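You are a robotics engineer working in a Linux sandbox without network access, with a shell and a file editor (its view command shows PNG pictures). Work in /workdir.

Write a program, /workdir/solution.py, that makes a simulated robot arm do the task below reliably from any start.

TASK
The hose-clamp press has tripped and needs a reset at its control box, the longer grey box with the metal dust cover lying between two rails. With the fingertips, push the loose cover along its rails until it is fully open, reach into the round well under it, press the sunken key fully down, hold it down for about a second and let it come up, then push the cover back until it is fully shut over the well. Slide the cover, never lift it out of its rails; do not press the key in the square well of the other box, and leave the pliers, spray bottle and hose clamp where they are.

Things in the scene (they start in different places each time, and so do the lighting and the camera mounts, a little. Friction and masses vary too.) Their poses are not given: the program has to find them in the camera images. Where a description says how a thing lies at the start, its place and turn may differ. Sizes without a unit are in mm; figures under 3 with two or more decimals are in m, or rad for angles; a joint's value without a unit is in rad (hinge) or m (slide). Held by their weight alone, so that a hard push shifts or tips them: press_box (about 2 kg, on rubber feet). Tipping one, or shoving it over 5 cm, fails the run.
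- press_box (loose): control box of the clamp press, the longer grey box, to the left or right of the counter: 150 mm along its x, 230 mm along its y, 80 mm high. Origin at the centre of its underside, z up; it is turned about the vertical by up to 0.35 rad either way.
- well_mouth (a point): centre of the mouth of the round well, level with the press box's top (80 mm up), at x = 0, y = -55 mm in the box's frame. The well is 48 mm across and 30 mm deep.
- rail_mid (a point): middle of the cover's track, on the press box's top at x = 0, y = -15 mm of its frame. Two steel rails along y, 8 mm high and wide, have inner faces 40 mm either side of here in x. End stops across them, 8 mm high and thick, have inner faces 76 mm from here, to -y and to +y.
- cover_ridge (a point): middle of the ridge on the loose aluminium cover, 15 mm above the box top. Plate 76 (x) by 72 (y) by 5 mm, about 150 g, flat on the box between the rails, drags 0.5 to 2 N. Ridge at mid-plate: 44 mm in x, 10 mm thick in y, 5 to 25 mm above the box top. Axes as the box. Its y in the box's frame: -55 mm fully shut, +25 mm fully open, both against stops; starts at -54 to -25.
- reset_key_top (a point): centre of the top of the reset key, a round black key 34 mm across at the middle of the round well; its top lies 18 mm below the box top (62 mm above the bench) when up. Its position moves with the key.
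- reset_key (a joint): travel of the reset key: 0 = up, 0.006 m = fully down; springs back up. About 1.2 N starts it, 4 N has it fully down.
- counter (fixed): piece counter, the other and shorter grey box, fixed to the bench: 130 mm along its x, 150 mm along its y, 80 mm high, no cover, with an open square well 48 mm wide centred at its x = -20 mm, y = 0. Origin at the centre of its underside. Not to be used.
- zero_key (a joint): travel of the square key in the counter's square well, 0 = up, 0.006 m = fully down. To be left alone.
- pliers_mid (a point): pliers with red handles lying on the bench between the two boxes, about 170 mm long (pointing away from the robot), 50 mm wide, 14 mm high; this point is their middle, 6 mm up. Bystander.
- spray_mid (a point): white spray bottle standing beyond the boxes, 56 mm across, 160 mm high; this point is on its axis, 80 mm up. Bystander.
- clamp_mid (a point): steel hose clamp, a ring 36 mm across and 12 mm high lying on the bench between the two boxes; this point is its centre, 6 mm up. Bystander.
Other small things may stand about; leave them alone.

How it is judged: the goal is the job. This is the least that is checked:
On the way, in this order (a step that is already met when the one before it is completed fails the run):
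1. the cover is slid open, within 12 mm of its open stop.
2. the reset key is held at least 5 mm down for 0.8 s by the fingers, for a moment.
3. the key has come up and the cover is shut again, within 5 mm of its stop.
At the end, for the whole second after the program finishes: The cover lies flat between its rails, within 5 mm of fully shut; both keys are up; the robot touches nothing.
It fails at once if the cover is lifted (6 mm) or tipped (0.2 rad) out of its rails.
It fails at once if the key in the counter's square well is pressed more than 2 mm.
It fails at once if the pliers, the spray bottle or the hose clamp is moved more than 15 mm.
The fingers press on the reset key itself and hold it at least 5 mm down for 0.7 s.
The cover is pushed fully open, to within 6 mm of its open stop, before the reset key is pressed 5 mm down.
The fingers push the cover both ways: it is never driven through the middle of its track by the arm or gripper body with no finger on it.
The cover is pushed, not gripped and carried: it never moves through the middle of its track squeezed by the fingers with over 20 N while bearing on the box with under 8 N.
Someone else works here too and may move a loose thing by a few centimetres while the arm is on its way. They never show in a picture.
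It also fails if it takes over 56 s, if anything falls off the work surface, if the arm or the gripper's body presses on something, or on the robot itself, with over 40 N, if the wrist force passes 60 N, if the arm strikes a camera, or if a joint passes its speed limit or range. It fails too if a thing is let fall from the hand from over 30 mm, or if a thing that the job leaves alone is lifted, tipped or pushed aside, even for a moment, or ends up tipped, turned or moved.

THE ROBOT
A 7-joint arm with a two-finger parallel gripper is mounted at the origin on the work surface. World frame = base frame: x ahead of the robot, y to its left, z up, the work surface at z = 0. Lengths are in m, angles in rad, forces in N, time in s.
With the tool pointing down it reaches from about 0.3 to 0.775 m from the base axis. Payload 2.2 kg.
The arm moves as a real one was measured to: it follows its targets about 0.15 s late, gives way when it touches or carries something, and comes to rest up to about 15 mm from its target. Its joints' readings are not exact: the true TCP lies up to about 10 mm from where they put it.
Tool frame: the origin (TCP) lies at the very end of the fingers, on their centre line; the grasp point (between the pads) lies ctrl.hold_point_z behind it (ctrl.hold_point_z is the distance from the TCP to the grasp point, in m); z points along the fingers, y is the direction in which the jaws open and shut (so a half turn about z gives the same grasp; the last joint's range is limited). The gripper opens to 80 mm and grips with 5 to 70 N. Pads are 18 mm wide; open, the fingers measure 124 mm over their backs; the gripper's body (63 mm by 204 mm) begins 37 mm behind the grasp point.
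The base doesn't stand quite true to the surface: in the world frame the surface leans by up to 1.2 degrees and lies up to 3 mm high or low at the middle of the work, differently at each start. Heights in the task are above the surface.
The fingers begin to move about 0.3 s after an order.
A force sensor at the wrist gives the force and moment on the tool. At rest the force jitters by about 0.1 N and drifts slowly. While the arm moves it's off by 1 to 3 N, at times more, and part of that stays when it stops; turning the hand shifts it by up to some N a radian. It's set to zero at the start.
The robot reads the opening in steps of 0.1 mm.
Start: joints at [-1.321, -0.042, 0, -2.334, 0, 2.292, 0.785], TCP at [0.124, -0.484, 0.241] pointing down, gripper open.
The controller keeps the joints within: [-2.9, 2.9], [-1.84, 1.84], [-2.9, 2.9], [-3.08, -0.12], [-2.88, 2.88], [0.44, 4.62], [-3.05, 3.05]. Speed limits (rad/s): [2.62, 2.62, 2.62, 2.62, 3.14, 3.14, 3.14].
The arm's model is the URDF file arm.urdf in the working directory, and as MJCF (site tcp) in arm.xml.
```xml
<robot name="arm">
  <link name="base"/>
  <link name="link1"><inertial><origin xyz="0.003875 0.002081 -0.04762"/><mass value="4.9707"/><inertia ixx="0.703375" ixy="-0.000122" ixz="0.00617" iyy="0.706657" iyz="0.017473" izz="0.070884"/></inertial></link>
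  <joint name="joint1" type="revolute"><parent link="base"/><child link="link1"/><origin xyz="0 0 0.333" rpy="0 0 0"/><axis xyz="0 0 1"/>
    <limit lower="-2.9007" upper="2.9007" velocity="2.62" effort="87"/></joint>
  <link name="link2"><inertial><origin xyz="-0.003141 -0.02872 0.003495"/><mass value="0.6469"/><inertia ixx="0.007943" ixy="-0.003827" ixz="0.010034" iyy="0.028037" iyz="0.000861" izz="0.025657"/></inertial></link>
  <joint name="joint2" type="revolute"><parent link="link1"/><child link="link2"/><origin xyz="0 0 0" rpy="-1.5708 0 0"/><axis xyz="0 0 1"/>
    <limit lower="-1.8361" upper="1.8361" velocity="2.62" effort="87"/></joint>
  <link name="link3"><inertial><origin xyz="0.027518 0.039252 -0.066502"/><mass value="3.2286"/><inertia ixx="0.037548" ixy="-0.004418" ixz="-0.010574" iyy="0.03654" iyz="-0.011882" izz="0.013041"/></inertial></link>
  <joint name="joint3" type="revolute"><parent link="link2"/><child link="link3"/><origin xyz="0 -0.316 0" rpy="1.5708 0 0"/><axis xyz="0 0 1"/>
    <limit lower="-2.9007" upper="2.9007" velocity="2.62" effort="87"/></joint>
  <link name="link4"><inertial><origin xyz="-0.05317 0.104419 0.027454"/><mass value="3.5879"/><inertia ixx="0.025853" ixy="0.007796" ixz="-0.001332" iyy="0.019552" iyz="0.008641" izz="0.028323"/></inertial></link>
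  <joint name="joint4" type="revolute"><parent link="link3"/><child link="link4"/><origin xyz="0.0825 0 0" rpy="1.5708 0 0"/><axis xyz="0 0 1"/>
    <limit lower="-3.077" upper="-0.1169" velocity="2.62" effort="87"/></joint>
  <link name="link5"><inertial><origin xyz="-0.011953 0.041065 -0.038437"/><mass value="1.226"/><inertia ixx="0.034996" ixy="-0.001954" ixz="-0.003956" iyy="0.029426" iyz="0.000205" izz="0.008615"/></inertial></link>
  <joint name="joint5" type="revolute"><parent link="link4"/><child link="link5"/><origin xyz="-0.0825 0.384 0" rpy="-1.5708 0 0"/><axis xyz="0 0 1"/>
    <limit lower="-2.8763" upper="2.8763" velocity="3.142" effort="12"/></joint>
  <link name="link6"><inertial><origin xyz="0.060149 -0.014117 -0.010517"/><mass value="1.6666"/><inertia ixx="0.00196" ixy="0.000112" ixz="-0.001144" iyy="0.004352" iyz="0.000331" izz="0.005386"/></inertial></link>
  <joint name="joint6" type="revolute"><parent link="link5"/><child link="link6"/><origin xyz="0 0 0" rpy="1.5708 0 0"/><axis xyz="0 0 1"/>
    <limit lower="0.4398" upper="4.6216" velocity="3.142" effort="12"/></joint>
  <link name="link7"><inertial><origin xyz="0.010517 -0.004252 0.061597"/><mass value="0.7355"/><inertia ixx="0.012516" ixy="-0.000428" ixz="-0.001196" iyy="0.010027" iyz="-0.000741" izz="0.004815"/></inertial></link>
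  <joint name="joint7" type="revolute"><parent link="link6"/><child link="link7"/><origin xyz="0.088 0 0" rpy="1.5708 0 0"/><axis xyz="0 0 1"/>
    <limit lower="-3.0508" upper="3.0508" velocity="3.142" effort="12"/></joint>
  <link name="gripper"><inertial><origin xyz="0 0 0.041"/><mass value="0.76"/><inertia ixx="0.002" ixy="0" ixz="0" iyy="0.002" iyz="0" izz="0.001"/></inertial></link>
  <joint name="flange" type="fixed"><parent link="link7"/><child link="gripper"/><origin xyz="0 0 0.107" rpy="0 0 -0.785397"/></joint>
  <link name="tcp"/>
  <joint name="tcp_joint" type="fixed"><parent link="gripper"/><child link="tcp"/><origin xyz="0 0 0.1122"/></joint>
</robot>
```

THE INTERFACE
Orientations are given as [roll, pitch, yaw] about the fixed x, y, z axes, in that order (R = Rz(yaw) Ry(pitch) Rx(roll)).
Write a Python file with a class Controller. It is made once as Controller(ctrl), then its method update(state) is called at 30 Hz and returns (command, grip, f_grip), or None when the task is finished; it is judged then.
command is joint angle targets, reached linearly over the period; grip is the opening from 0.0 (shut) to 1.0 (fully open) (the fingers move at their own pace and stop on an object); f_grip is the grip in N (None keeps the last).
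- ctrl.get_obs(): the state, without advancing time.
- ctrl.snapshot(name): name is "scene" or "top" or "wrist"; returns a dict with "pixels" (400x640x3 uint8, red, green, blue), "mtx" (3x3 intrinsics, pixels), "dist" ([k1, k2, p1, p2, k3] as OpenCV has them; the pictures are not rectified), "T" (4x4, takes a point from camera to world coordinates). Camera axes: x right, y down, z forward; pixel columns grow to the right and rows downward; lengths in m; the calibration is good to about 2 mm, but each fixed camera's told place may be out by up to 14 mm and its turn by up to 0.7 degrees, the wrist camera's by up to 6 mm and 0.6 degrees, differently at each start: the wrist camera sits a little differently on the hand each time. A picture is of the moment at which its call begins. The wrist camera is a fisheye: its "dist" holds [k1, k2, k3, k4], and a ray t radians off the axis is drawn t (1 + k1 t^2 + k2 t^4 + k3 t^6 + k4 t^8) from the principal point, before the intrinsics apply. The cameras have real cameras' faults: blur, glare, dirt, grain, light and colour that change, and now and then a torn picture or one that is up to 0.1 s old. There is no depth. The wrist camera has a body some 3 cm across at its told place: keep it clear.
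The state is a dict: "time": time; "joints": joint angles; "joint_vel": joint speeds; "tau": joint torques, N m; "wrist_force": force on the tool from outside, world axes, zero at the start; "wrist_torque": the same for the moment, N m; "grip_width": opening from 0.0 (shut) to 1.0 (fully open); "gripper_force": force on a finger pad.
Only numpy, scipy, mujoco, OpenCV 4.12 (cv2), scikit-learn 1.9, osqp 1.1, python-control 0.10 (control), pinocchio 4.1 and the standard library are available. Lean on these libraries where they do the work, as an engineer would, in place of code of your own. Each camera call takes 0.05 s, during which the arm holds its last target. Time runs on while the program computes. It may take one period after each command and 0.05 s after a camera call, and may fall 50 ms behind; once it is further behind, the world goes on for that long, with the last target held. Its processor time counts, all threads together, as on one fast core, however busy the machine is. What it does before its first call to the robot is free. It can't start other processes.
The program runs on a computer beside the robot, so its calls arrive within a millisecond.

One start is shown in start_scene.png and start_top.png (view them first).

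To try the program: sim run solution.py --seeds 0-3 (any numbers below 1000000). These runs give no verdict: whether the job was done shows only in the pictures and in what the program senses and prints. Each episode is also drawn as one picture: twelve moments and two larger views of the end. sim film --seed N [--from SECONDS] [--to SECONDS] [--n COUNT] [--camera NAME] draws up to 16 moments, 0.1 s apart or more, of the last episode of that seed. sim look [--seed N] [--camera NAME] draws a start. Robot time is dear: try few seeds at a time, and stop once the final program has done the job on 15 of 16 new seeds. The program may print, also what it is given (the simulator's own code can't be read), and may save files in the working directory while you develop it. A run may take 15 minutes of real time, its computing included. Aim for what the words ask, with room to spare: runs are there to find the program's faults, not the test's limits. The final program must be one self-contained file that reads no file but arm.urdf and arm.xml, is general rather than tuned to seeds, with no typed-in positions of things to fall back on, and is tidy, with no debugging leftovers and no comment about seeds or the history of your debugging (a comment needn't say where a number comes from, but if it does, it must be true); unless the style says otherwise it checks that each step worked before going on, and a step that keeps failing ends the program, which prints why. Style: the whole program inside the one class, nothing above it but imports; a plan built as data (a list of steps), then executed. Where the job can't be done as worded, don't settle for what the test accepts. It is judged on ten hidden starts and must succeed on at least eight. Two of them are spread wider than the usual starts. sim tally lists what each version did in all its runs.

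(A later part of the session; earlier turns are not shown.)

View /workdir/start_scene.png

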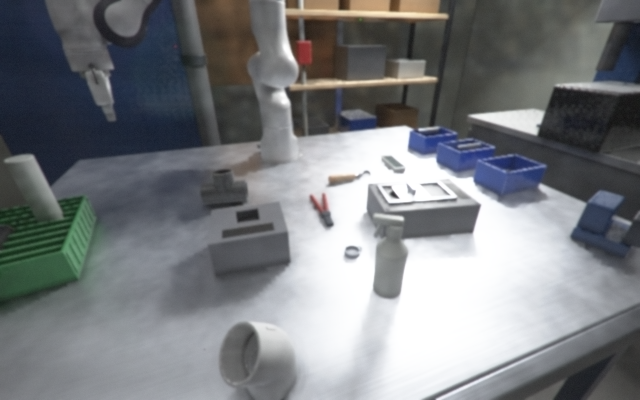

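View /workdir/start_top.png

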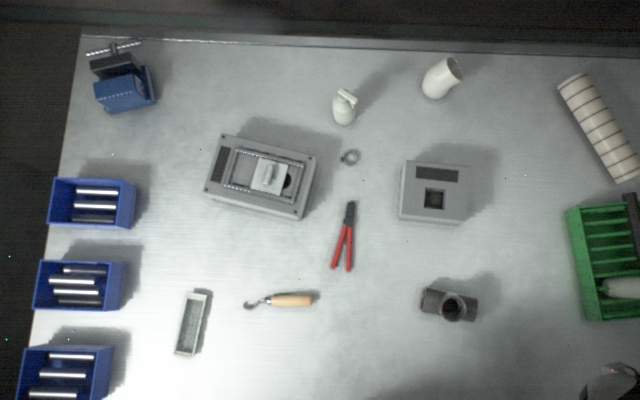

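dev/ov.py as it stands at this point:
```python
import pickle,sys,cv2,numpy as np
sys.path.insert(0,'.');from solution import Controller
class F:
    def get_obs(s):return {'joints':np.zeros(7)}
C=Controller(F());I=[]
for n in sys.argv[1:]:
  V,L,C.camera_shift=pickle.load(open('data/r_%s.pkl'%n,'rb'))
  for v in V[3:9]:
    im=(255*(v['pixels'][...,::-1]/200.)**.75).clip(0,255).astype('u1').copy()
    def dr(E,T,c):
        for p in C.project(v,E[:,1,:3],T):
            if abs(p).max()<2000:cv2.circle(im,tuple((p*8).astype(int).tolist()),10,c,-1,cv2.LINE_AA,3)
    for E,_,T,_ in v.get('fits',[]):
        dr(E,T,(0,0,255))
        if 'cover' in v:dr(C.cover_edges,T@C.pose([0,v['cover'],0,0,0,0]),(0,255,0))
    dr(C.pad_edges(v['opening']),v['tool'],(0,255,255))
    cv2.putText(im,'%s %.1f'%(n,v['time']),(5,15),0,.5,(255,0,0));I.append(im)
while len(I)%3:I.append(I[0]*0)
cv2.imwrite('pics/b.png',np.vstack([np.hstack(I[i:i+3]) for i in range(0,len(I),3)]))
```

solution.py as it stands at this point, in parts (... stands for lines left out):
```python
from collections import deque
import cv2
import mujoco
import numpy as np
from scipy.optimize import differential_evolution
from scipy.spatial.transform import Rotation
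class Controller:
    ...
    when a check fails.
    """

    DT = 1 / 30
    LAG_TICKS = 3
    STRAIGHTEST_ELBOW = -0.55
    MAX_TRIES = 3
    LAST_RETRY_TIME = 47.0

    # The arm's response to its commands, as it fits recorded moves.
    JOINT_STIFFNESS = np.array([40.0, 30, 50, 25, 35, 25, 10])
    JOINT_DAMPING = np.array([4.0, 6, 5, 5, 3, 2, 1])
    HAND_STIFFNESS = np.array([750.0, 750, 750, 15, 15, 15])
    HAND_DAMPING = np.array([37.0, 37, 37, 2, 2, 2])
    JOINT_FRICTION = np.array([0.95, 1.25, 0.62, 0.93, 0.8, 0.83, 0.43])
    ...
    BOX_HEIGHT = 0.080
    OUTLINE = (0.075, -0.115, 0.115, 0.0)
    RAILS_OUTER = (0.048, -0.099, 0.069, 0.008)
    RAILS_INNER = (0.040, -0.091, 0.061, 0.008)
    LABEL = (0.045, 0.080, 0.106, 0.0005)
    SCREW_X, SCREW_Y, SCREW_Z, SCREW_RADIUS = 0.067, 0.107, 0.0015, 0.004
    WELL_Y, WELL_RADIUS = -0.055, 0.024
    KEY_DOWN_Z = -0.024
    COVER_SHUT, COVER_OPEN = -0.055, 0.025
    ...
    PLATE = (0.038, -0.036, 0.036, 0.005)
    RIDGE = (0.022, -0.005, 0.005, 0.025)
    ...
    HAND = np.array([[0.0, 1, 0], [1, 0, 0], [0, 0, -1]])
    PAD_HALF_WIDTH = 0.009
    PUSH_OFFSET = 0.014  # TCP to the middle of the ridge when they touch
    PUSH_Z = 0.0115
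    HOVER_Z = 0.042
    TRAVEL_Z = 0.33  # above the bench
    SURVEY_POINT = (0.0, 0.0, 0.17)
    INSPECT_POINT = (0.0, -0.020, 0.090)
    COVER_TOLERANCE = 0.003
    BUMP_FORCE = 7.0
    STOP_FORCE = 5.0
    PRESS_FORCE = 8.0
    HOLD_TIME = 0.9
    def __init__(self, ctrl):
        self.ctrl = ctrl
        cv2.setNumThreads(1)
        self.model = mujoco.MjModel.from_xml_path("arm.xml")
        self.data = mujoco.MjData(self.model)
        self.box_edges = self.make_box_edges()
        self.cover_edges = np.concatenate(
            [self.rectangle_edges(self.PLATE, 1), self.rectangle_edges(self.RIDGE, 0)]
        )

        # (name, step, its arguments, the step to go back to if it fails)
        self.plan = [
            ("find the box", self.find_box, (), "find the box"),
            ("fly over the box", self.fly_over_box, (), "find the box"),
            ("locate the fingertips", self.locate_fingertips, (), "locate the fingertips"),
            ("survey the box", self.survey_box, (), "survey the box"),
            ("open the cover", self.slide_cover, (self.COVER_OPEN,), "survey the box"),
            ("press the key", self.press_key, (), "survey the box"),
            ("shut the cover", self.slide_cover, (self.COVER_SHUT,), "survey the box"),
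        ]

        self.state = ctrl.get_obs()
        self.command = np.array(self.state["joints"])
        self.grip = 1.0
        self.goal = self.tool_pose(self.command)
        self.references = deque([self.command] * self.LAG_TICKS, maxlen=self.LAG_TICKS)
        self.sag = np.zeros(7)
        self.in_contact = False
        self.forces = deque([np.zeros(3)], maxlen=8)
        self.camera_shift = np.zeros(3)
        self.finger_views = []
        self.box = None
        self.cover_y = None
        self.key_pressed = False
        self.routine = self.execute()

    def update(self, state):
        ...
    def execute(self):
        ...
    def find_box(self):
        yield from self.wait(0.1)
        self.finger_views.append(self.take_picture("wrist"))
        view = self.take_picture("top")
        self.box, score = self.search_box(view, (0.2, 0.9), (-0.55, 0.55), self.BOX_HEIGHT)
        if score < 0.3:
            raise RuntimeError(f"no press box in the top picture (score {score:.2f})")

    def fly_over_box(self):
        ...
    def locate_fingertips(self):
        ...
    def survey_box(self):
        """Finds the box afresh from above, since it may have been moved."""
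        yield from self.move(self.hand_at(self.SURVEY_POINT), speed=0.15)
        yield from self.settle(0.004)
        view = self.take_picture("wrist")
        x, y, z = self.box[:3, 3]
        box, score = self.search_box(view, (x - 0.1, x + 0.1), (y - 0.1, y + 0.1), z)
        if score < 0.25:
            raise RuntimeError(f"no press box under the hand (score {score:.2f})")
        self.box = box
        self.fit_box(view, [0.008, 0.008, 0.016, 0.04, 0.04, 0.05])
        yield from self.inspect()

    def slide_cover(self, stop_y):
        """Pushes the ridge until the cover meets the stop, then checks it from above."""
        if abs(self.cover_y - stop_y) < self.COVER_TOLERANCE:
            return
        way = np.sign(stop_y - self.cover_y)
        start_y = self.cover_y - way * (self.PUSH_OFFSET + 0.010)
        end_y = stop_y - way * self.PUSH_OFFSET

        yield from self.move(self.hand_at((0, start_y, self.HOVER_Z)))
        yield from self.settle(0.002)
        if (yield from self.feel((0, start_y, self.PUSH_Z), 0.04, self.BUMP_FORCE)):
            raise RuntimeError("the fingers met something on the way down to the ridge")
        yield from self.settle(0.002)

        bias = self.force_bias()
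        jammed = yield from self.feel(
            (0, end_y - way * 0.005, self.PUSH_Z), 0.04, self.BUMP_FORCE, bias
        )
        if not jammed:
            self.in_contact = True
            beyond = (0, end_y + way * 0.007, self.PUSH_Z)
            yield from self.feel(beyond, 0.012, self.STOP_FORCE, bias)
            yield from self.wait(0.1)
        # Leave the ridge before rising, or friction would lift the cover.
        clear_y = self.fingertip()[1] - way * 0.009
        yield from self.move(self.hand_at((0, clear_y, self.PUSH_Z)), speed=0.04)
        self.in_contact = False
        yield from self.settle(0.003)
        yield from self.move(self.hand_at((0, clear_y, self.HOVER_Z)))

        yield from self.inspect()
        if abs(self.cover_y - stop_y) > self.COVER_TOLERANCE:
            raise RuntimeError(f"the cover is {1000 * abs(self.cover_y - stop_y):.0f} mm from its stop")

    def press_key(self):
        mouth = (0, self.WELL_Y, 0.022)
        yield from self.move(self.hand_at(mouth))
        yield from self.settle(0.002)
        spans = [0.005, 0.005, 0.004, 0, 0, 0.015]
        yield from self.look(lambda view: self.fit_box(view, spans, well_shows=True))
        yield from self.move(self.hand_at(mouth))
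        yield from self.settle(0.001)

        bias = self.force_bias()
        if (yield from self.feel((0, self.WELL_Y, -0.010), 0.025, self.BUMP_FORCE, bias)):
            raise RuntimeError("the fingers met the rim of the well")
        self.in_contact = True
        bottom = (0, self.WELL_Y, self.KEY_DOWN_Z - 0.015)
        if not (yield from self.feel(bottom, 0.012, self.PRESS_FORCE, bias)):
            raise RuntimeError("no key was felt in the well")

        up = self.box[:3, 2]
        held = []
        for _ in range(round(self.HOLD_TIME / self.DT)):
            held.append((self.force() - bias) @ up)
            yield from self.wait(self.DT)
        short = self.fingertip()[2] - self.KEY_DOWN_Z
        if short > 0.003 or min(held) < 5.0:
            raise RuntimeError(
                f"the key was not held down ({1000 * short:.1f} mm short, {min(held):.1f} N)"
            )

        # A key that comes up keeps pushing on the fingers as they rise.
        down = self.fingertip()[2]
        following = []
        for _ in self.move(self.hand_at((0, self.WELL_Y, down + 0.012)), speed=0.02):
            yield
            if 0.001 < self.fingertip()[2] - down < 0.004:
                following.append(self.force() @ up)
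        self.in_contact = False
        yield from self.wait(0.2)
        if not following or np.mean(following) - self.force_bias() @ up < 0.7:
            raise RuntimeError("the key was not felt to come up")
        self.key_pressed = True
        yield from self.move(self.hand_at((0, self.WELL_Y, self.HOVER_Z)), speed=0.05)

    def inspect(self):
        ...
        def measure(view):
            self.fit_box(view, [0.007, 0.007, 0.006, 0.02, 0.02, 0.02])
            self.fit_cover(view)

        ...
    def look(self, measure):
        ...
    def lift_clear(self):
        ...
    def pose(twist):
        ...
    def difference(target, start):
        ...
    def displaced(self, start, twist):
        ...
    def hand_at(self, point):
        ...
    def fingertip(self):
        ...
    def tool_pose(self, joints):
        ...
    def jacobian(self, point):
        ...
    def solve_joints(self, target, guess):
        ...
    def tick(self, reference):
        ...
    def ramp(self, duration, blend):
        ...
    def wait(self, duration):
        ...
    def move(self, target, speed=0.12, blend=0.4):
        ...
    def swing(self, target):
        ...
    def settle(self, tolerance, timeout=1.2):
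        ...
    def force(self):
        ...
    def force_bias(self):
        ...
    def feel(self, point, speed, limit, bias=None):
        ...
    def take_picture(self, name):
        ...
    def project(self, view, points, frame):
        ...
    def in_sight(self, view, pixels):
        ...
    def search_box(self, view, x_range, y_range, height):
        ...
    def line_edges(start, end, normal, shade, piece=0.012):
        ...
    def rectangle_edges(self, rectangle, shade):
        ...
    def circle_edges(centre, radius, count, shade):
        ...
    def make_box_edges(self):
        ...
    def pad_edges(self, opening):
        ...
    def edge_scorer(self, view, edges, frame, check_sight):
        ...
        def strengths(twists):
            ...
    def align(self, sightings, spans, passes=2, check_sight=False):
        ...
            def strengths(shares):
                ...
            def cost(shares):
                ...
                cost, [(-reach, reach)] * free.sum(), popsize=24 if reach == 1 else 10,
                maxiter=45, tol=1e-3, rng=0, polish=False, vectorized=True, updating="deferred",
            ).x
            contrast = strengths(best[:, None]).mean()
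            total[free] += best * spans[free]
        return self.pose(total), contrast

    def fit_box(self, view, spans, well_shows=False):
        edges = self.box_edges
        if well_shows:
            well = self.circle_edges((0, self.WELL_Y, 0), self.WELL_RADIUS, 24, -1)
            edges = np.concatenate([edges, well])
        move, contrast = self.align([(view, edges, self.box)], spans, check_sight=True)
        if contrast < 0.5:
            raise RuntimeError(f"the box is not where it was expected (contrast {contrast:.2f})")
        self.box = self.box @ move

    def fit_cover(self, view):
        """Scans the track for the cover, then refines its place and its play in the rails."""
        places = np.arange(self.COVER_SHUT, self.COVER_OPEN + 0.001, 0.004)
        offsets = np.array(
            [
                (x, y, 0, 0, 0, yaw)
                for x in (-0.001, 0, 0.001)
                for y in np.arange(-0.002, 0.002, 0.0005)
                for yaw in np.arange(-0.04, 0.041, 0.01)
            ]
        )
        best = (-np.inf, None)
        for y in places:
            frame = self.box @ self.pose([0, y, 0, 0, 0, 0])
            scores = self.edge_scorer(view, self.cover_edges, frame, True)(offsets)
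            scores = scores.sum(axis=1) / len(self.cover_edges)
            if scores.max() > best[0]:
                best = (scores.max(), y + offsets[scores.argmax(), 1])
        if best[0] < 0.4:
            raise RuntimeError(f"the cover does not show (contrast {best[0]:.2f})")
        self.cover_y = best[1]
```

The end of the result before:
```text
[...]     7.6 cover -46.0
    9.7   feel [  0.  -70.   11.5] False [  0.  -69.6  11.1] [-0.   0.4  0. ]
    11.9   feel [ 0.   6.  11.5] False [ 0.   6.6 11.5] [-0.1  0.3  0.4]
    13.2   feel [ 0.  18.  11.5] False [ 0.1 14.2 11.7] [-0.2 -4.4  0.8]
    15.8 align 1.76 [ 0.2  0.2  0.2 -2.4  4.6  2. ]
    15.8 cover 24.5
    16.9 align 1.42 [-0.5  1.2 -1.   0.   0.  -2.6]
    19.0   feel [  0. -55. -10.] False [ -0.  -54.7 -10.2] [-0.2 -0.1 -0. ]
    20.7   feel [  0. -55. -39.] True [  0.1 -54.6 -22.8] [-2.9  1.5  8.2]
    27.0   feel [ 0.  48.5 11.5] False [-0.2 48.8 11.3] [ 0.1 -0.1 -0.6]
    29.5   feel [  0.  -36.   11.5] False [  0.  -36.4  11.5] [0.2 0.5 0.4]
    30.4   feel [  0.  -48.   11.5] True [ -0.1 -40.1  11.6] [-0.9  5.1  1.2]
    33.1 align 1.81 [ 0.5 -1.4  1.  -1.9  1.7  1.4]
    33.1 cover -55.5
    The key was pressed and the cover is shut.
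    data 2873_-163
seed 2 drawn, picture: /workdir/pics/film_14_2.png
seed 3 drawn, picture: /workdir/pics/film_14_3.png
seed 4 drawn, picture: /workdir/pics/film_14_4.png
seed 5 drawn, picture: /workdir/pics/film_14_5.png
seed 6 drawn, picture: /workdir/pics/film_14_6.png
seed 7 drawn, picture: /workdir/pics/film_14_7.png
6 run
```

```bash
cd /workdir; cat > dev/pert.py <<'E'
import pickle,glob,cv2,numpy as np,sys
sys.path.insert(0,'.');from solution import Controller
from multiprocessing import Pool
np.set_printoptions(precision=2,suppress=True,linewidth=190)
class F:
    def get_obs(s):return {'joints':np.zeros(7),'grip_width':0}
    def snapshot(s,n):return s.v
def load(f):
    c=F();C=Controller(c);V,L,C.camera_shift=pickle.load(open(f,'rb'));o=[]
    for v in V:
        c.v=v;w=C.take_picture('wrist' if v['fisheye'] else 'top');w['tool']=v['tool'];w['opening']=v['opening'];o.append(w)
    return C,o,L
def job(f):
    C,V,_=load(f);r=np.random.default_rng(0);out=f+'\n'
    for v in V[4:]:
        E,_,T,sp=v['fits'][0];a=np.abs(E[:,0,4])>.7
        def sc(T):
            return [C.edge_scorer(v,e,T,True)(np.zeros((1,6))).mean() for e in (E[~a],E[a])]
        R=[]
        for k in range(16):
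            an=k*np.pi/4;d=r.uniform(.012,.04);T0=T@C.pose([d*np.cos(an),d*np.sin(an),0,0,0,0])
            m,c=C.align([(v,E,T0)],sp,check_sight=True);e=np.linalg.norm((np.linalg.inv(T)@T0@m)[:3,3])
            if e>.003:R.append([c,*sc(T0@m),min(sc(T0@m))])
        out+='  t%.0f true %s wrong max %s\n'%(v['time'],np.array(sc(T)),np.max(R,0))
    cs=C.camera_shift.copy();C.camera_shift=np.zeros(3);W=[V[0],V[2],V[3]]
    for idx in([0],[1],[2],[0,1],[1,2],[0,1,2]):
        m,c=C.align([(W[i],C.pad_edges(W[i]['opening']),W[i]['tool']) for i in idx],[.009]*3+[0]*3,passes=3);out+=' %s %.1f'%((m[:3,3]+cs)*1e3,c)
    v=V[1];out+='\n top elsewhere %.2f'%C.search_box(v,(.2,.9),(-.55,-.05) if V[4]['fits'][0][2][1,3]>0 else (.05,.55),.08)[1]
    return out
if __name__=='__main__':
    fs=[f for f in sorted(glob.glob('data/r_*_*.pkl')) if '3316' not in f and '3239' not in f]
    for o in Pool(4).map(job,fs):print(o)
E
OMP_NUM_THREADS=1 python dev/pert.py; python -c "
import cv2,numpy as np
I=[cv2.imread('pics/film_14_%d.png'%i)[675:] for i in range(2,8)]
cv2.imwrite('pics/b.png',cv2.resize(np.vstack([np.hstack(I[i:i+2]) for i in (0,2,4)]),None,fx=.8,fy=.8))"
```

View /workdir/pics/b.png

```text
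data/r_2873_-163.pkl
  t6 true [1.99 2.22] wrong max [1.52 1.84 1.43 0.86]
  t8 true [1.71 2.26] wrong max [1.53 1.65 1.73 0.77]
  t16 true [1.71 2.01] wrong max [1.55 1.69 1.47 1.11]
  t17 true [1.28 2.54] wrong max [1.17 1.28 0.69 0.69]
  t33 true [1.71 2.25] wrong max [1.48 1.65 1.43 0.77]
 [-0.14  0.22  0.4 ] 1.9 [-0.14  0.04  0.03] 2.2 [ 0.16 -0.08  0.25] 2.4 [-0.12  0.08  0.1 ] 2.0 [-0.01 -0.04  0.04] 2.3 [0. 0. 0.] 2.2
 top elsewhere 0.29
data/r_3100_65.pkl
  t6 true [1.84 2.35] wrong max [1.49 1.71 1.45 1.1 ]
  t8 true [1.62 2.39] wrong max [1.39 1.62 1.8  0.81]
  t16 true [1.61 2.2 ] wrong max [1.43 1.58 1.74 0.99]
  t17 true [1.34 2.57] wrong max [1.15 1.26 0.71 0.71]
  t34 true [1.59 2.39] wrong max [1.41 1.54 1.52 0.83]
 [-0.   -0.13 -0.03] 2.3 [-0.01 -0.03 -0.08] 2.5 [ 0.35  0.14 -0.33] 2.6 [-0.01 -0.07 -0.09] 2.4 [ 0.03  0.05 -0.02] 2.5 [0. 0. 0.] 2.5
 top elsewhere 0.24
data/r_3179_128.pkl
  t6 true [1.37 1.88] wrong max [1.   1.21 1.27 0.73]
  t7 true [1.25 2.22] wrong max [1.06 1.13 1.74 0.69]
  t15 true [1.34 2.01] wrong max [1.13 1.26 1.63 0.76]
  t17 true [1.17 2.43] wrong max [0.99 1.06 0.75 0.75]
  t33 true [1.36 2.22] wrong max [1.15 1.27 1.48 0.96]
 [0.11 0.01 0.07] 2.1 [-0.08  0.02 -0.1 ] 2.0 [ 0.54  0.09 -0.53] 2.3 [ 0.    0.02 -0.03] 2.0 [-0.    0.   -0.04] 2.1 [0. 0. 0.] 2.1
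 top elsewhere 0.30
data/r_3183_53.pkl
  t6 true [2.16 2.25] wrong max [1.69 2.06 1.28 0.76]
  t8 true [2.13 2.3 ] wrong max [1.85 2.06 1.78 0.8 ]
  t16 true [2.08 1.88] wrong max [1.81 2.01 1.65 0.91]
  t17 true [1.64 1.73] wrong max [1.55 1.7  0.68 0.68]
  t33 true [2.09 2.18] wrong max [1.94 2.03 1.41 0.76]
 [-0.09 -0.07  0.04] 2.6 [-0.05 -0.01 -0.04] 2.6 [0.68 0.07 0.65] 2.8 [-0.03 -0.02 -0.03] 2.6 [ 0.    0.03 -0.02] 2.5 [0. 0. 0.] 2.5
 top elsewhere 0.27
data/r_3207_67.pkl
  t6 true [1.78 2.21] wrong max [1.42 1.69 1.46 0.98]
  t7 true [1.56 2.33] wrong max [1.44 1.56 1.95 0.84]
  t15 true [1.53 2.04] wrong max [1.38 1.52 1.74 0.98]
  t16 true [1.18 2.39] wrong max [1.03 1.12 0.82 0.74]
  t33 true [1.56 2.26] wrong max [1.41 1.57 1.7  0.85]
 [-0.04  0.01  0.03] 2.8 [-0.05  0.01 -0.14] 2.3 [ 0.27  0.01 -0.26] 2.6 [-0.07  0.01  0.02] 2.6 [ 0.    0.01 -0.01] 2.4 [0. 0. 0.] 2.6
 top elsewhere 0.28
data/r_3588_-22.pkl
  t6 true [2.06 2.3 ] wrong max [1.61 1.9  1.42 1.1 ]
  t7 true [1.81 2.25] wrong max [1.54 1.75 1.71 0.73]
  t16 true [1.76 2.08] wrong max [1.48 1.72 1.54 0.87]
  t17 true [1.5 2.7] wrong max [1.39 1.51 0.61 0.61]
  t33 true [1.81 2.29] wrong max [1.54 1.74 1.65 0.77]
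 [-0.15  0.11  0.04] 2.4 [-0.04 -0.05 -0.04] 2.5 [-0.15 -0.03  0.36] 2.8 [-0.09  0.01 -0.03] 2.4 [ 0.04 -0.02  0.03] 2.6 [0. 0. 0.] 2.5
 top elsewhere 0.30
```

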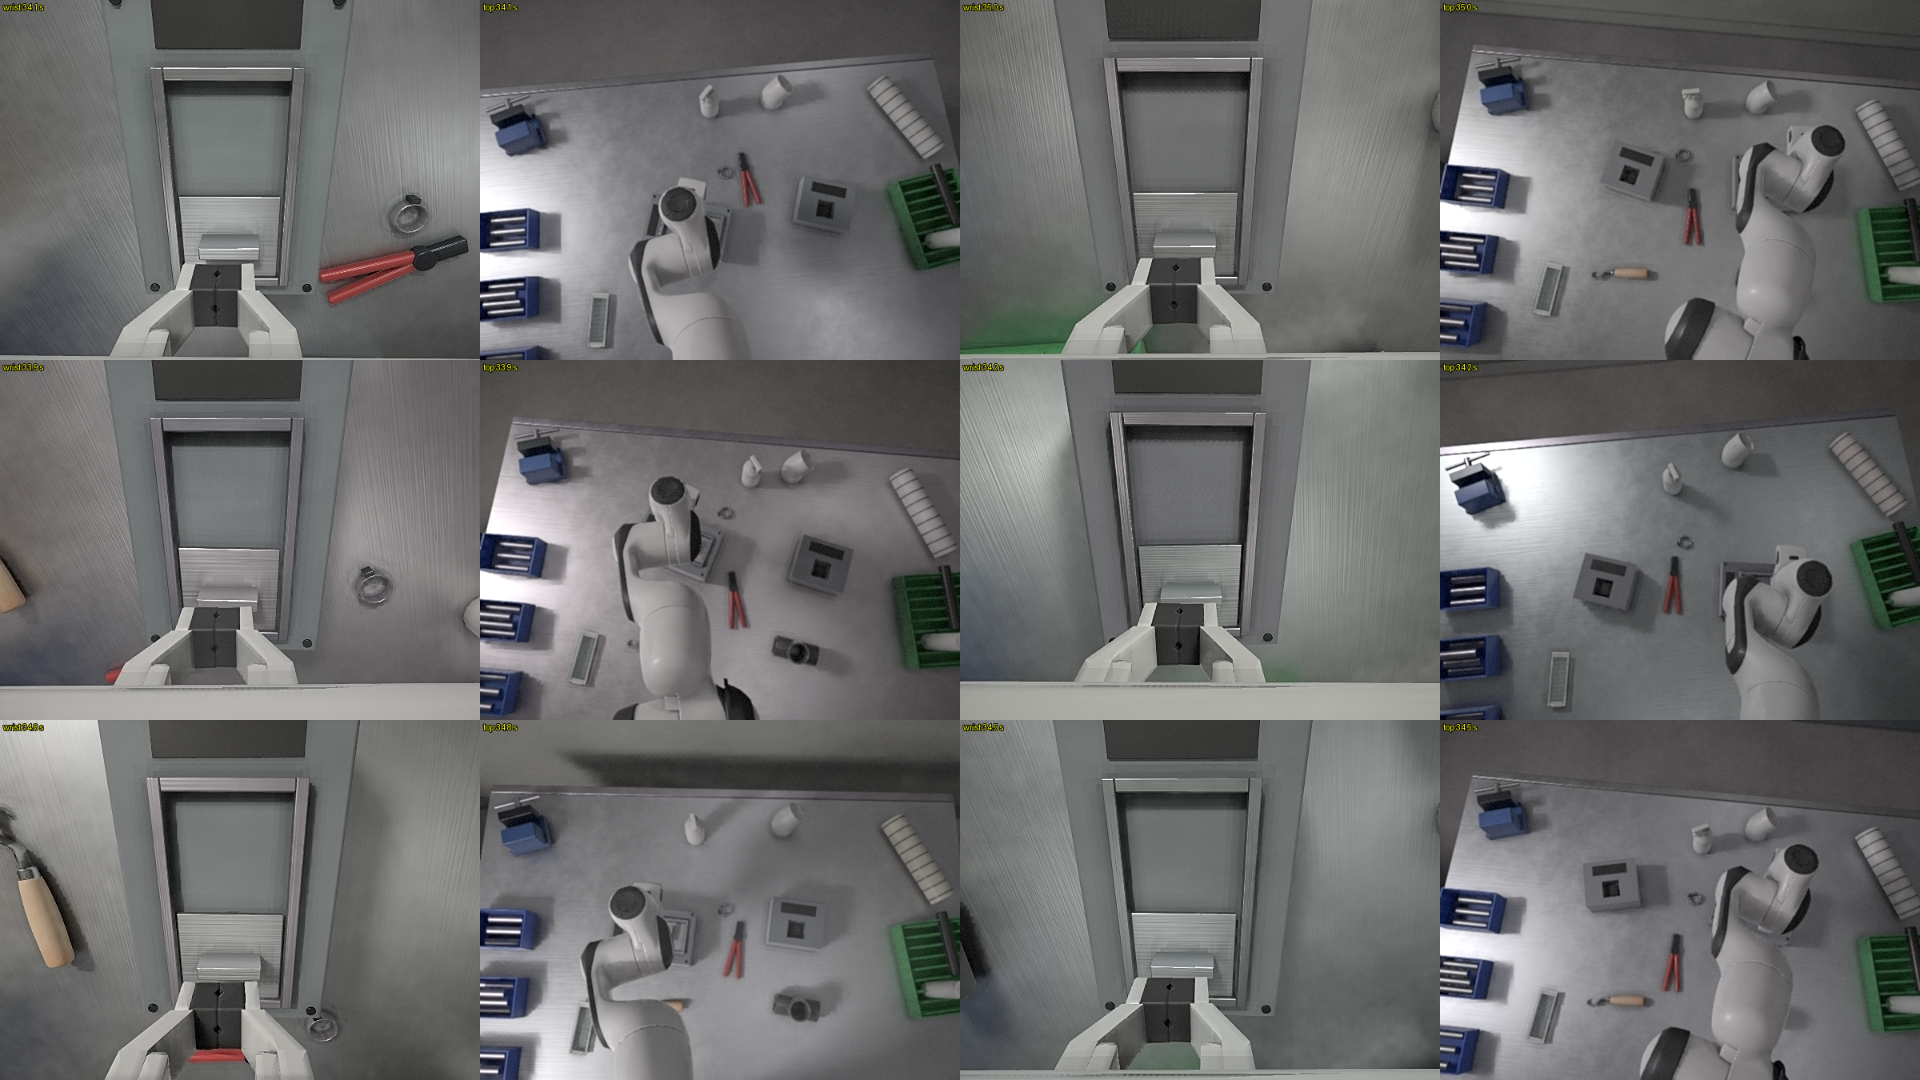

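```bash
cd /workdir; python - <<'E'
s=open('solution.py').read()
def rep(a,b):
    global s
    assert a in s,a
    s=s.replace(a,b)
a=s.index('    def fit_box');b=s.index('    def fit_cover')
s=s[:a]+'''    def fit_box(self, view, spans, least_contrast, well_shows=False):
        """Refines the box's pose and returns the contrast of the fit.

        A box moved along one axis still fits the edges that run that way, so the
        contrast is that of the weaker of the lengthwise and the crosswise edges.
        """
        edges = self.box_edges
        if well_shows:
            well = self.circle_edges((0, self.WELL_Y, 0), self.WELL_RADIUS, 24, -1)
            edges = np.concatenate([edges, well])
        move, _ = self.align([(view, edges, self.box)], spans, check_sight=True)
        box = self.box @ move
        crosswise = np.abs(edges[:, 0, 4]) > 0.7
        contrast = min(
            self.edge_scorer(view, edges[group], box, True)(np.zeros((1, 6))).mean()
            for group in (crosswise, ~crosswise)
        )
        if contrast < least_contrast:
            raise RuntimeError(f"the box is not where it was expected (contrast {contrast:.2f})")
        self.box = box
        return contrast

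'''+s[b:]
rep("        self.fit_box(view, [0.008, 0.008, 0.016, 0.04, 0.04, 0.05])","        self.box_contrast = self.fit_box(view, [0.008, 0.008, 0.018, 0.05, 0.05, 0.05], 0.7)")
rep("[0.007, 0.007, 0.006, 0.02, 0.02, 0.02])","[0.007, 0.007, 0.006, 0.02, 0.02, 0.02], 0.66 * self.box_contrast)")
rep('''        spans = [0.005, 0.005, 0.004, 0, 0, 0.015]
        yield from self.look(lambda view: self.fit_box(view, spans, well_shows=True))''','''        spans, least = [0.005, 0.005, 0.004, 0, 0, 0.015], 0.5 * self.box_contrast
        yield from self.look(lambda view: self.fit_box(view, spans, least, well_shows=True))''')
rep("        self.cover_y = None\n","        self.box_contrast = None\n        self.cover_y = None\n")
rep("LAST_RETRY_TIME = 47.0","LAST_RETRY_TIME = 43.0")
rep("score < 0.3:","score < 0.33:")
rep("end_y + way * 0.007","end_y + way * 0.009")
rep("short > 0.003","short > 0.004")
rep('''            raise RuntimeError(f"the cover is {1000 * abs(self.cover_y - stop_y):.0f} mm from its stop")''','''            gap = 1000 * abs(self.cover_y - stop_y)
            raise RuntimeError(f"the cover is {gap:.0f} mm from its stop")''')
rep('''"""Scans the track for the cover, then refines its place and its play in the rails."""''','''"""Scans the track for the cover, allowing for its play between the rails."""''')
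open('solution.py','w').write(s)
s=open('dev/wrap.py').read()
rep("    def fit_cover","    def fit_box(s,*a,**k):\n        r=super().fit_box(*a,**k);s.P('   box contrast %.2f need %.2f'%(r,a[2]));return r\n    def fit_cover")
open('dev/wrap.py','w').write(s)
E
mk(){ { cat solution.py dev/wrap.py; cat <<E

_D=Controller
class Controller(_D):
    n=0;k=0
    def kick(s,x,y,a=0):s.box=s.box@s.pose([x,y,0,0,0,a]);s.P('KICK',x,y)
    def find_box(s):
        yield from super().find_box();s.kick(*$2)
    def inspect(s):
        s.n+=1
        if (s.n,0) in $3:s.kick(*$3[s.n,0])
        yield from super().inspect()
        if (s.n,1) in $3:s.kick(*$3[s.n,1])
E
} > dev/$1.py; }
mk k1 "(.03,-.05)" "{(1,0):(0,.03),(3,1):(0.002,-.025)}"; mk k2 "(-.03,.05)" "{(1,1):(.012,.027,.05)}"
(sim run dev/k1.py --seeds 8 > k1.txt; sim run dev/k2.py --seeds 9 > k2.txt); cat k1.txt k2.txt; rm k1.txt k2.txt
```

```text
seed 8: ran (42.95 s, 0.42 s of it while the program computed)
  peaks (forces smoothed over 0.04 s; joint_speed as a share of its limit): {'wrist_N': 9.97, 'joint_speed': 0.38}
  printed:
    0.3 search 0.68 [593. 213.  80.   0.   0. 200.]
    0.3 KICK 0.03 -0.05
    5.3 align 2.14 [-1.2 -1.6 -1.3  0.   0.   0. ]
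    5.9 search 0.42 [597.3 205.   80.    0.    0.  200. ]
    6.0 align 2.11 [  0.7   4.1   2.9 -17.6 -12.6 -13.7]
    6.0    box contrast 2.09 need 0.70
    6.0 KICK 0 0.03
    7.5 align 1.41 [-1.  -7.4  1.7  5.3  1.4  0.4]
    7.6 align 1.45 [-0.8 -1.8  1.5  2.5  5.9 -0.2]
    7.8 align 1.45 [-0.9 -2.1  1.5  1.9  6.1 -0.3]
    7.7 s: could not survey the box: the box is not where it was expected (contrast 0.08)
    8.9 search 0.64 [598.6 209.6  82.4   0.    0.  200. ]
    8.9 align 2.14 [ -1.4   0.3   2.4 -21.2 -13.1 -14.2]
    8.9    box contrast 2.10 need 0.70
    10.3 align 2.07 [-1.1  2.  -1.2  1.4  1.   2.7]
    10.3    box contrast 2.00 need 1.38
    10.3 cover -47.0
    12.4   feel [  0.  -71.   11.5] False [ -0.1 -70.7  11.2] [ 0.3 -0.3  0.1]
    14.7   feel [ 0.   6.  11.5] False [ 0.1  6.6 11.5] [-0.1  0.   0. ]
    15.9   feel [ 0.  20.  11.5] True [ 0.1 13.8 11.7] [-0.4 -5.1  1.1]
    18.6 align 2.02 [-0.   0.1  0.1  0.6 -0.8  0.2]
    18.6    box contrast 2.00 need 1.38
    18.7 cover 25.0
    18.7 KICK 0.002 -0.025
    20.1 align 1.18 [-2.9  2.2 -1.3  0.   0.   0.2]
    20.3 align 1.16 [-2.9  2.2 -1.3  0.   0.   0.9]
    20.4 align 1.16 [-2.9  2.2 -1.3  0.   0.   0.5]
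    20.4 s: could not press the key: the box is not where it was expected (contrast 0.17)
    22.8 search 0.53 [597.3 206.2  84.2   0.    0.  200. ]
    22.9 align 2.05 [  0.6   3.3  -0.6 -22.5 -10.5 -13.2]
    22.9    box contrast 2.01 need 0.70
    24.1 align 2.02 [-1.2  2.1  0.   2.2 -1.2  1.8]
    24.1    box contrast 1.99 need 1.33
    24.1 cover 25.0
    25.3 align 1.71 [-1.   1.3 -0.8  0.   0.   1.8]
    25.3    box contrast 1.59 need 1.01
    27.3   feel [  0. -55. -10.] False [ -0.  -54.8 -10.2] [ 0.2  0.2 -0.3]
    29.1   feel [  0. -55. -39.] True [ -0.2 -54.6 -23.5] [-3.5  0.4  8.3]
    35.4   feel [ 0.  49.  11.5] False [-0.3 49.3 11.2] [-0.1  0.3 -0. ]
    37.9   feel [  0.  -36.   11.5] False [ -0.1 -36.5  11.5] [ 0.3 -0.5 -0.3]
    38.9   feel [  0.  -50.   11.5] True [  0.1 -40.9  12.4] [0.2 5.1 0.8]
    41.6 align 2.09 [ 1.  -1.3  0.9 -0.4  1.5 -2. ]
    41.6    box contrast 1.99 need 1.33
    41.6 cover -55.0
    The key was pressed and the cover is shut.
    data 3481_208
seed 8 drawn, picture: /workdir/pics/film_15_8.png
1 run
seed 9: ran (40.38 s, 0.42 s of it while the program computed)
  peaks (forces smoothed over 0.04 s; joint_speed as a share of its limit): {'wrist_N': 10.04, 'joint_speed': 0.32}
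  printed:
    0.4 search 0.61 [ 635. -193.   80.    0.    0.  200.]
    0.4 KICK -0.03 0.05
    5.9 align 2.38 [-0.   3.  -1.4  0.   0.   0. ]
    6.4 search 0.54 [ 624.7 -211.    80.     0.     0.   200. ]
    6.5 align 2.01 [ -1.3   2.1   3.8  -9.3 -24.2 -12.4]
    6.5    box contrast 1.85 need 0.70
    8.1 align 1.86 [-0.5  1.7  0.  -5.7 -1.  -3.4]
    8.1    box contrast 1.82 need 1.22
    8.1 cover -40.5
    8.1 KICK 0.012 0.027
    9.6   feel [  0.  -64.5  11.5] True [ -0.  -64.3  26.5] [-2.4  1.3  8.8]
    9.6 s: could not open the cover: the fingers met something on the way down to the ridge
    12.0 search 0.59 [ 624.  -209.8   83.7    0.     0.   200. ]
    12.1 align 1.92 [ -1.1   1.1   1.3 -12.   -9.2 -12.9]
    12.1    box contrast 1.90 need 0.70
    13.5 align 1.85 [-0.2  1.4 -1.1 -5.4 -8.6 -2.8]
    13.5    box contrast 1.81 need 1.25
    13.5 cover -41.0
    15.6   feel [  0.  -65.   11.5] False [ -0.2 -65.1  11. ] [-0.3  0.4 -0.1]
    17.7   feel [ 0.   6.  11.5] False [ 0.1  6.6 11.6] [ 0.1 -0.2 -0. ]
    18.9   feel [ 0.  20.  11.5] True [ 0.1 13.9 12.7] [ 0.3 -5.4  0.4]
    21.7 align 1.80 [ 0.1  0.2  0.1 -0.8 -0.8  0.7]
    21.7    box contrast 1.78 need 1.25
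    21.7 cover 25.0
    22.9 align 1.50 [-0.2  0.7  0.2  0.   0.   0.9]
    22.9    box contrast 1.47 need 0.95
    24.9   feel [  0. -55. -10.] False [  0.1 -54.7 -10.2] [ 0.3  0.1 -0.3]
    26.7   feel [  0. -55. -39.] True [ -0.  -54.6 -22.9] [-2.4  1.8  8.2]
    33.0   feel [ 0.  49.  11.5] False [-0.3 48.8 11.2] [ 0.  -0.3 -0.4]
    35.5   feel [  0.  -36.   11.5] False [ -0.1 -36.5  11.3] [-0.4  0.3  0.3]
    36.3   feel [  0.  -50.   11.5] True [ -0.2 -40.2  11.4] [-0.7  5.5  1. ]
    39.1 align 1.82 [ 0.2 -0.8 -0.3  1.9 -3.2 -1.8]
    39.1    box contrast 1.77 need 1.25
    39.1 cover -56.0
    The key was pressed and the cover is shut.
    data 3398_266
seed 9 drawn, picture: /workdir/pics/film_16_9.png
1 run
```

```bash
cd /workdir; sim film --seed 9 --from 0 --to 40 --n 9 --camera top; sed -n 1,290p solution.py; awk 'length>100' solution.py
```

```text
picture: /workdir/pics/part_0_9.png
from collections import deque

import cv2
import mujoco
import numpy as np
from scipy.optimize import differential_evolution
from scipy.spatial.transform import Rotation


class Controller:
    """Resets the press: slides its cover open, presses the key, slides the cover shut.

    The top camera finds the box roughly. The wrist camera then fits edge models of
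    the box, the cover and the finger pads, so that the fingertips are placed against
    the box as both appear in one camera. All pushing is done with shut fingers.

    The "box frame" has the press box's axes and its origin at the centre of its top.
    Steps are generators: they yield once per control period and raise RuntimeError
    when a check fails.
    """

    DT = 1 / 30
    LAG_TICKS = 3
    STRAIGHTEST_ELBOW = -0.55
    MAX_TRIES = 3
    LAST_RETRY_TIME = 43.0

    # The arm's response to its commands, as it fits recorded moves.
    JOINT_STIFFNESS = np.array([40.0, 30, 50, 25, 35, 25, 10])
    JOINT_DAMPING = np.array([4.0, 6, 5, 5, 3, 2, 1])
    HAND_STIFFNESS = np.array([750.0, 750, 750, 15, 15, 15])
    HAND_DAMPING = np.array([37.0, 37, 37, 2, 2, 2])
    JOINT_FRICTION = np.array([0.95, 1.25, 0.62, 0.93, 0.8, 0.83, 0.43])

    # The press box, in the box frame. Rectangles are (half x, y from, y to, z).
    BOX_HEIGHT = 0.080
    OUTLINE = (0.075, -0.115, 0.115, 0.0)
    RAILS_OUTER = (0.048, -0.099, 0.069, 0.008)
    RAILS_INNER = (0.040, -0.091, 0.061, 0.008)
    LABEL = (0.045, 0.080, 0.106, 0.0005)
    SCREW_X, SCREW_Y, SCREW_Z, SCREW_RADIUS = 0.067, 0.107, 0.0015, 0.004
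    WELL_Y, WELL_RADIUS = -0.055, 0.024
    KEY_DOWN_Z = -0.024
    COVER_SHUT, COVER_OPEN = -0.055, 0.025

    # The cover, about the middle of its underside.
    PLATE = (0.038, -0.036, 0.036, 0.005)
    RIDGE = (0.022, -0.005, 0.005, 0.025)

    # The hand in the box frame: jaws across the track, so that the gripper's body
    # clears the ridge, and the camera on the side of the open stop.
    HAND = np.array([[0.0, 1, 0], [1, 0, 0], [0, 0, -1]])
    PAD_HALF_WIDTH = 0.009
    PUSH_OFFSET = 0.014  # TCP to the middle of the ridge when they touch
    PUSH_Z = 0.0115
    HOVER_Z = 0.042
    TRAVEL_Z = 0.33  # above the bench
    SURVEY_POINT = (0.0, 0.0, 0.17)
    INSPECT_POINT = (0.0, -0.020, 0.090)

    COVER_TOLERANCE = 0.003
    BUMP_FORCE = 7.0
    STOP_FORCE = 5.0
    PRESS_FORCE = 8.0
    HOLD_TIME = 0.9

    def __init__(self, ctrl):
        self.ctrl = ctrl
        cv2.setNumThreads(1)
        self.model = mujoco.MjModel.from_xml_path("arm.xml")
        self.data = mujoco.MjData(self.model)
        self.box_edges = self.make_box_edges()
        self.cover_edges = np.concatenate(
            [self.rectangle_edges(self.PLATE, 1), self.rectangle_edges(self.RIDGE, 0)]
        )

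        # (name, step, its arguments, the step to go back to if it fails)
        self.plan = [
            ("find the box", self.find_box, (), "find the box"),
            ("fly over the box", self.fly_over_box, (), "find the box"),
            ("locate the fingertips", self.locate_fingertips, (), "locate the fingertips"),
            ("survey the box", self.survey_box, (), "survey the box"),
            ("open the cover", self.slide_cover, (self.COVER_OPEN,), "survey the box"),
            ("press the key", self.press_key, (), "survey the box"),
            ("shut the cover", self.slide_cover, (self.COVER_SHUT,), "survey the box"),
        ]

        self.state = ctrl.get_obs()
        self.command = np.array(self.state["joints"])
        self.grip = 1.0
        self.goal = self.tool_pose(self.command)
        self.references = deque([self.command] * self.LAG_TICKS, maxlen=self.LAG_TICKS)
        self.sag = np.zeros(7)
        self.in_contact = False
        self.forces = deque([np.zeros(3)], maxlen=8)
        self.camera_shift = np.zeros(3)
        self.finger_views = []
        self.box = None
        self.box_contrast = None
        self.cover_y = None
        self.key_pressed = False
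        self.routine = self.execute()

    def update(self, state):
        self.state = state
        self.forces.append(np.array(state["wrist_force"]))
        try:
            next(self.routine)
        except StopIteration:
            return None
        return self.command, self.grip, 20.0

    def execute(self):
        """Runs the plan, going back after a failed step and giving up if it keeps failing."""
        names = [step[0] for step in self.plan]
        failures = dict.fromkeys(names, 0)
        index = 0
        while index < len(self.plan):
            name, step, args, fallback = self.plan[index]
            if self.key_pressed and name in ("open the cover", "press the key"):
                index += 1
                continue
            try:
                yield from step(*args)
                index += 1
            except RuntimeError as error:
                failures[name] += 1
                print(f"{self.state['time']:.1f} s: could not {name}: {error}")
                yield from self.lift_clear()
                if failures[name] >= self.MAX_TRIES:
                    print(f"Giving up: '{name}' failed {failures[name]} times.")
                    return
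                if self.state["time"] > self.LAST_RETRY_TIME:
                    print(f"Giving up: no time left to {name} again.")
                    return
                index = names.index(fallback)
        print("The key was pressed and the cover is shut.")

    # ------------------------------------------------------------------ steps

    def find_box(self):
        yield from self.wait(0.1)
        self.finger_views.append(self.take_picture("wrist"))
        view = self.take_picture("top")
        self.box, score = self.search_box(view, (0.2, 0.9), (-0.55, 0.55), self.BOX_HEIGHT)
        if score < 0.33:
            raise RuntimeError(f"no press box in the top picture (score {score:.2f})")

    def fly_over_box(self):
        raised = self.goal.copy()
        raised[2, 3] = self.TRAVEL_Z
        yield from self.move(raised, speed=0.2)
        yield from self.swing(self.hand_at(self.SURVEY_POINT))
        yield from self.settle(0.004)

    def locate_fingertips(self):
        """Shuts the fingers; corrects the wrist camera's told place from where it sees them."""
        self.finger_views.append(self.take_picture("wrist"))
        self.grip = 0.0
        yield from self.wait(1.4)
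        if self.state["grip_width"] > 0.03:
            raise RuntimeError("the fingers have not shut")
        self.finger_views.append(self.take_picture("wrist"))
        sightings = [(v, self.pad_edges(v["opening"]), v["tool"]) for v in self.finger_views]
        self.camera_shift = np.zeros(3)
        shift, contrast = self.align(sightings, [0.009, 0.009, 0.009, 0, 0, 0], passes=3)
        if contrast < 1.0:
            raise RuntimeError(f"the finger pads do not show (contrast {contrast:.2f})")
        self.camera_shift = -shift[:3, 3]

    def survey_box(self):
        """Finds the box afresh from above, since it may have been moved."""
        yield from self.move(self.hand_at(self.SURVEY_POINT), speed=0.15)
        yield from self.settle(0.004)
        view = self.take_picture("wrist")
        x, y, z = self.box[:3, 3]
        box, score = self.search_box(view, (x - 0.1, x + 0.1), (y - 0.1, y + 0.1), z)
        if score < 0.25:
            raise RuntimeError(f"no press box under the hand (score {score:.2f})")
        self.box = box
        self.box_contrast = self.fit_box(view, [0.008, 0.008, 0.018, 0.05, 0.05, 0.05], 0.7)
        yield from self.inspect()

    def slide_cover(self, stop_y):
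        """Pushes the ridge until the cover meets the stop, then checks it from above."""
        if abs(self.cover_y - stop_y) < self.COVER_TOLERANCE:
            return
        way = np.sign(stop_y - self.cover_y)
        start_y = self.cover_y - way * (self.PUSH_OFFSET + 0.010)
        end_y = stop_y - way * self.PUSH_OFFSET

        yield from self.move(self.hand_at((0, start_y, self.HOVER_Z)))
        yield from self.settle(0.002)
        if (yield from self.feel((0, start_y, self.PUSH_Z), 0.04, self.BUMP_FORCE)):
            raise RuntimeError("the fingers met something on the way down to the ridge")
        yield from self.settle(0.002)

        bias = self.force_bias()
        jammed = yield from self.feel(
            (0, end_y - way * 0.005, self.PUSH_Z), 0.04, self.BUMP_FORCE, bias
        )
        if not jammed:
            self.in_contact = True
            beyond = (0, end_y + way * 0.009, self.PUSH_Z)
            yield from self.feel(beyond, 0.012, self.STOP_FORCE, bias)
            yield from self.wait(0.1)
        # Leave the ridge before rising, or friction would lift the cover.
        clear_y = self.fingertip()[1] - way * 0.009
        yield from self.move(self.hand_at((0, clear_y, self.PUSH_Z)), speed=0.04)
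        self.in_contact = False
        yield from self.settle(0.003)
        yield from self.move(self.hand_at((0, clear_y, self.HOVER_Z)))

        yield from self.inspect()
        if abs(self.cover_y - stop_y) > self.COVER_TOLERANCE:
            gap = 1000 * abs(self.cover_y - stop_y)
            raise RuntimeError(f"the cover is {gap:.0f} mm from its stop")

    def press_key(self):
        mouth = (0, self.WELL_Y, 0.022)
        yield from self.move(self.hand_at(mouth))
        yield from self.settle(0.002)
        spans, least = [0.005, 0.005, 0.004, 0, 0, 0.015], 0.5 * self.box_contrast
        yield from self.look(lambda view: self.fit_box(view, spans, least, well_shows=True))
        yield from self.move(self.hand_at(mouth))
        yield from self.settle(0.001)

        bias = self.force_bias()
        if (yield from self.feel((0, self.WELL_Y, -0.010), 0.025, self.BUMP_FORCE, bias)):
            raise RuntimeError("the fingers met the rim of the well")
        self.in_contact = True
        bottom = (0, self.WELL_Y, self.KEY_DOWN_Z - 0.015)
        if not (yield from self.feel(bottom, 0.012, self.PRESS_FORCE, bias)):
            raise RuntimeError("no key was felt in the well")

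        up = self.box[:3, 2]
        held = []
        for _ in range(round(self.HOLD_TIME / self.DT)):
            held.append((self.force() - bias) @ up)
            yield from self.wait(self.DT)
        short = self.fingertip()[2] - self.KEY_DOWN_Z
        if short > 0.004 or min(held) < 5.0:
            raise RuntimeError(
                f"the key was not held down ({1000 * short:.1f} mm short, {min(held):.1f} N)"
            )

        # A key that comes up keeps pushing on the fingers as they rise.
        down = self.fingertip()[2]
        following = []
        for _ in self.move(self.hand_at((0, self.WELL_Y, down + 0.012)), speed=0.02):
            yield
            if 0.001 < self.fingertip()[2] - down < 0.004:
                following.append(self.force() @ up)
        self.in_contact = False
        yield from self.wait(0.2)
        if not following or np.mean(following) - self.force_bias() @ up < 0.7:
            raise RuntimeError("the key was not felt to come up")
        self.key_pressed = True
        yield from self.move(self.hand_at((0, self.WELL_Y, self.HOVER_Z)), speed=0.05)

    def inspect(self):
        """Measures the box and the cover from a pose that shows the whole track."""

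        def measure(view):
            self.fit_box(view, [0.007, 0.007, 0.006, 0.02, 0.02, 0.02], 0.66 * self.box_contrast)
            self.fit_cover(view)

        yield from self.move(self.hand_at(self.INSPECT_POINT))
        yield from self.settle(0.004)
        yield from self.look(measure)

    def look(self, measure):
        """Applies a measurement to a wrist picture, taking another if it is a bad one."""
        for tries_left in (2, 1, 0):
            try:
                return measure(self.take_picture("wrist"))
            except RuntimeError:
                if not tries_left:
                    raise
            yield from self.wait(0.1)

    def lift_clear(self):
        self.in_contact = False
        if self.box is not None and self.fingertip()[2] < self.HOVER_Z - 0.005:
            x, y, _ = self.fingertip()
            yield from self.move(self.hand_at((x, y, self.HOVER_Z)), speed=0.05)

    # ----------------------------------------------------------------- motion

    @staticmethod
                seen &= (below < 0) | (u < tips[:, 0].min() - below) | (u > tips[:, 0].max() + below)
```

View /workdir/pics/part_0_9.png

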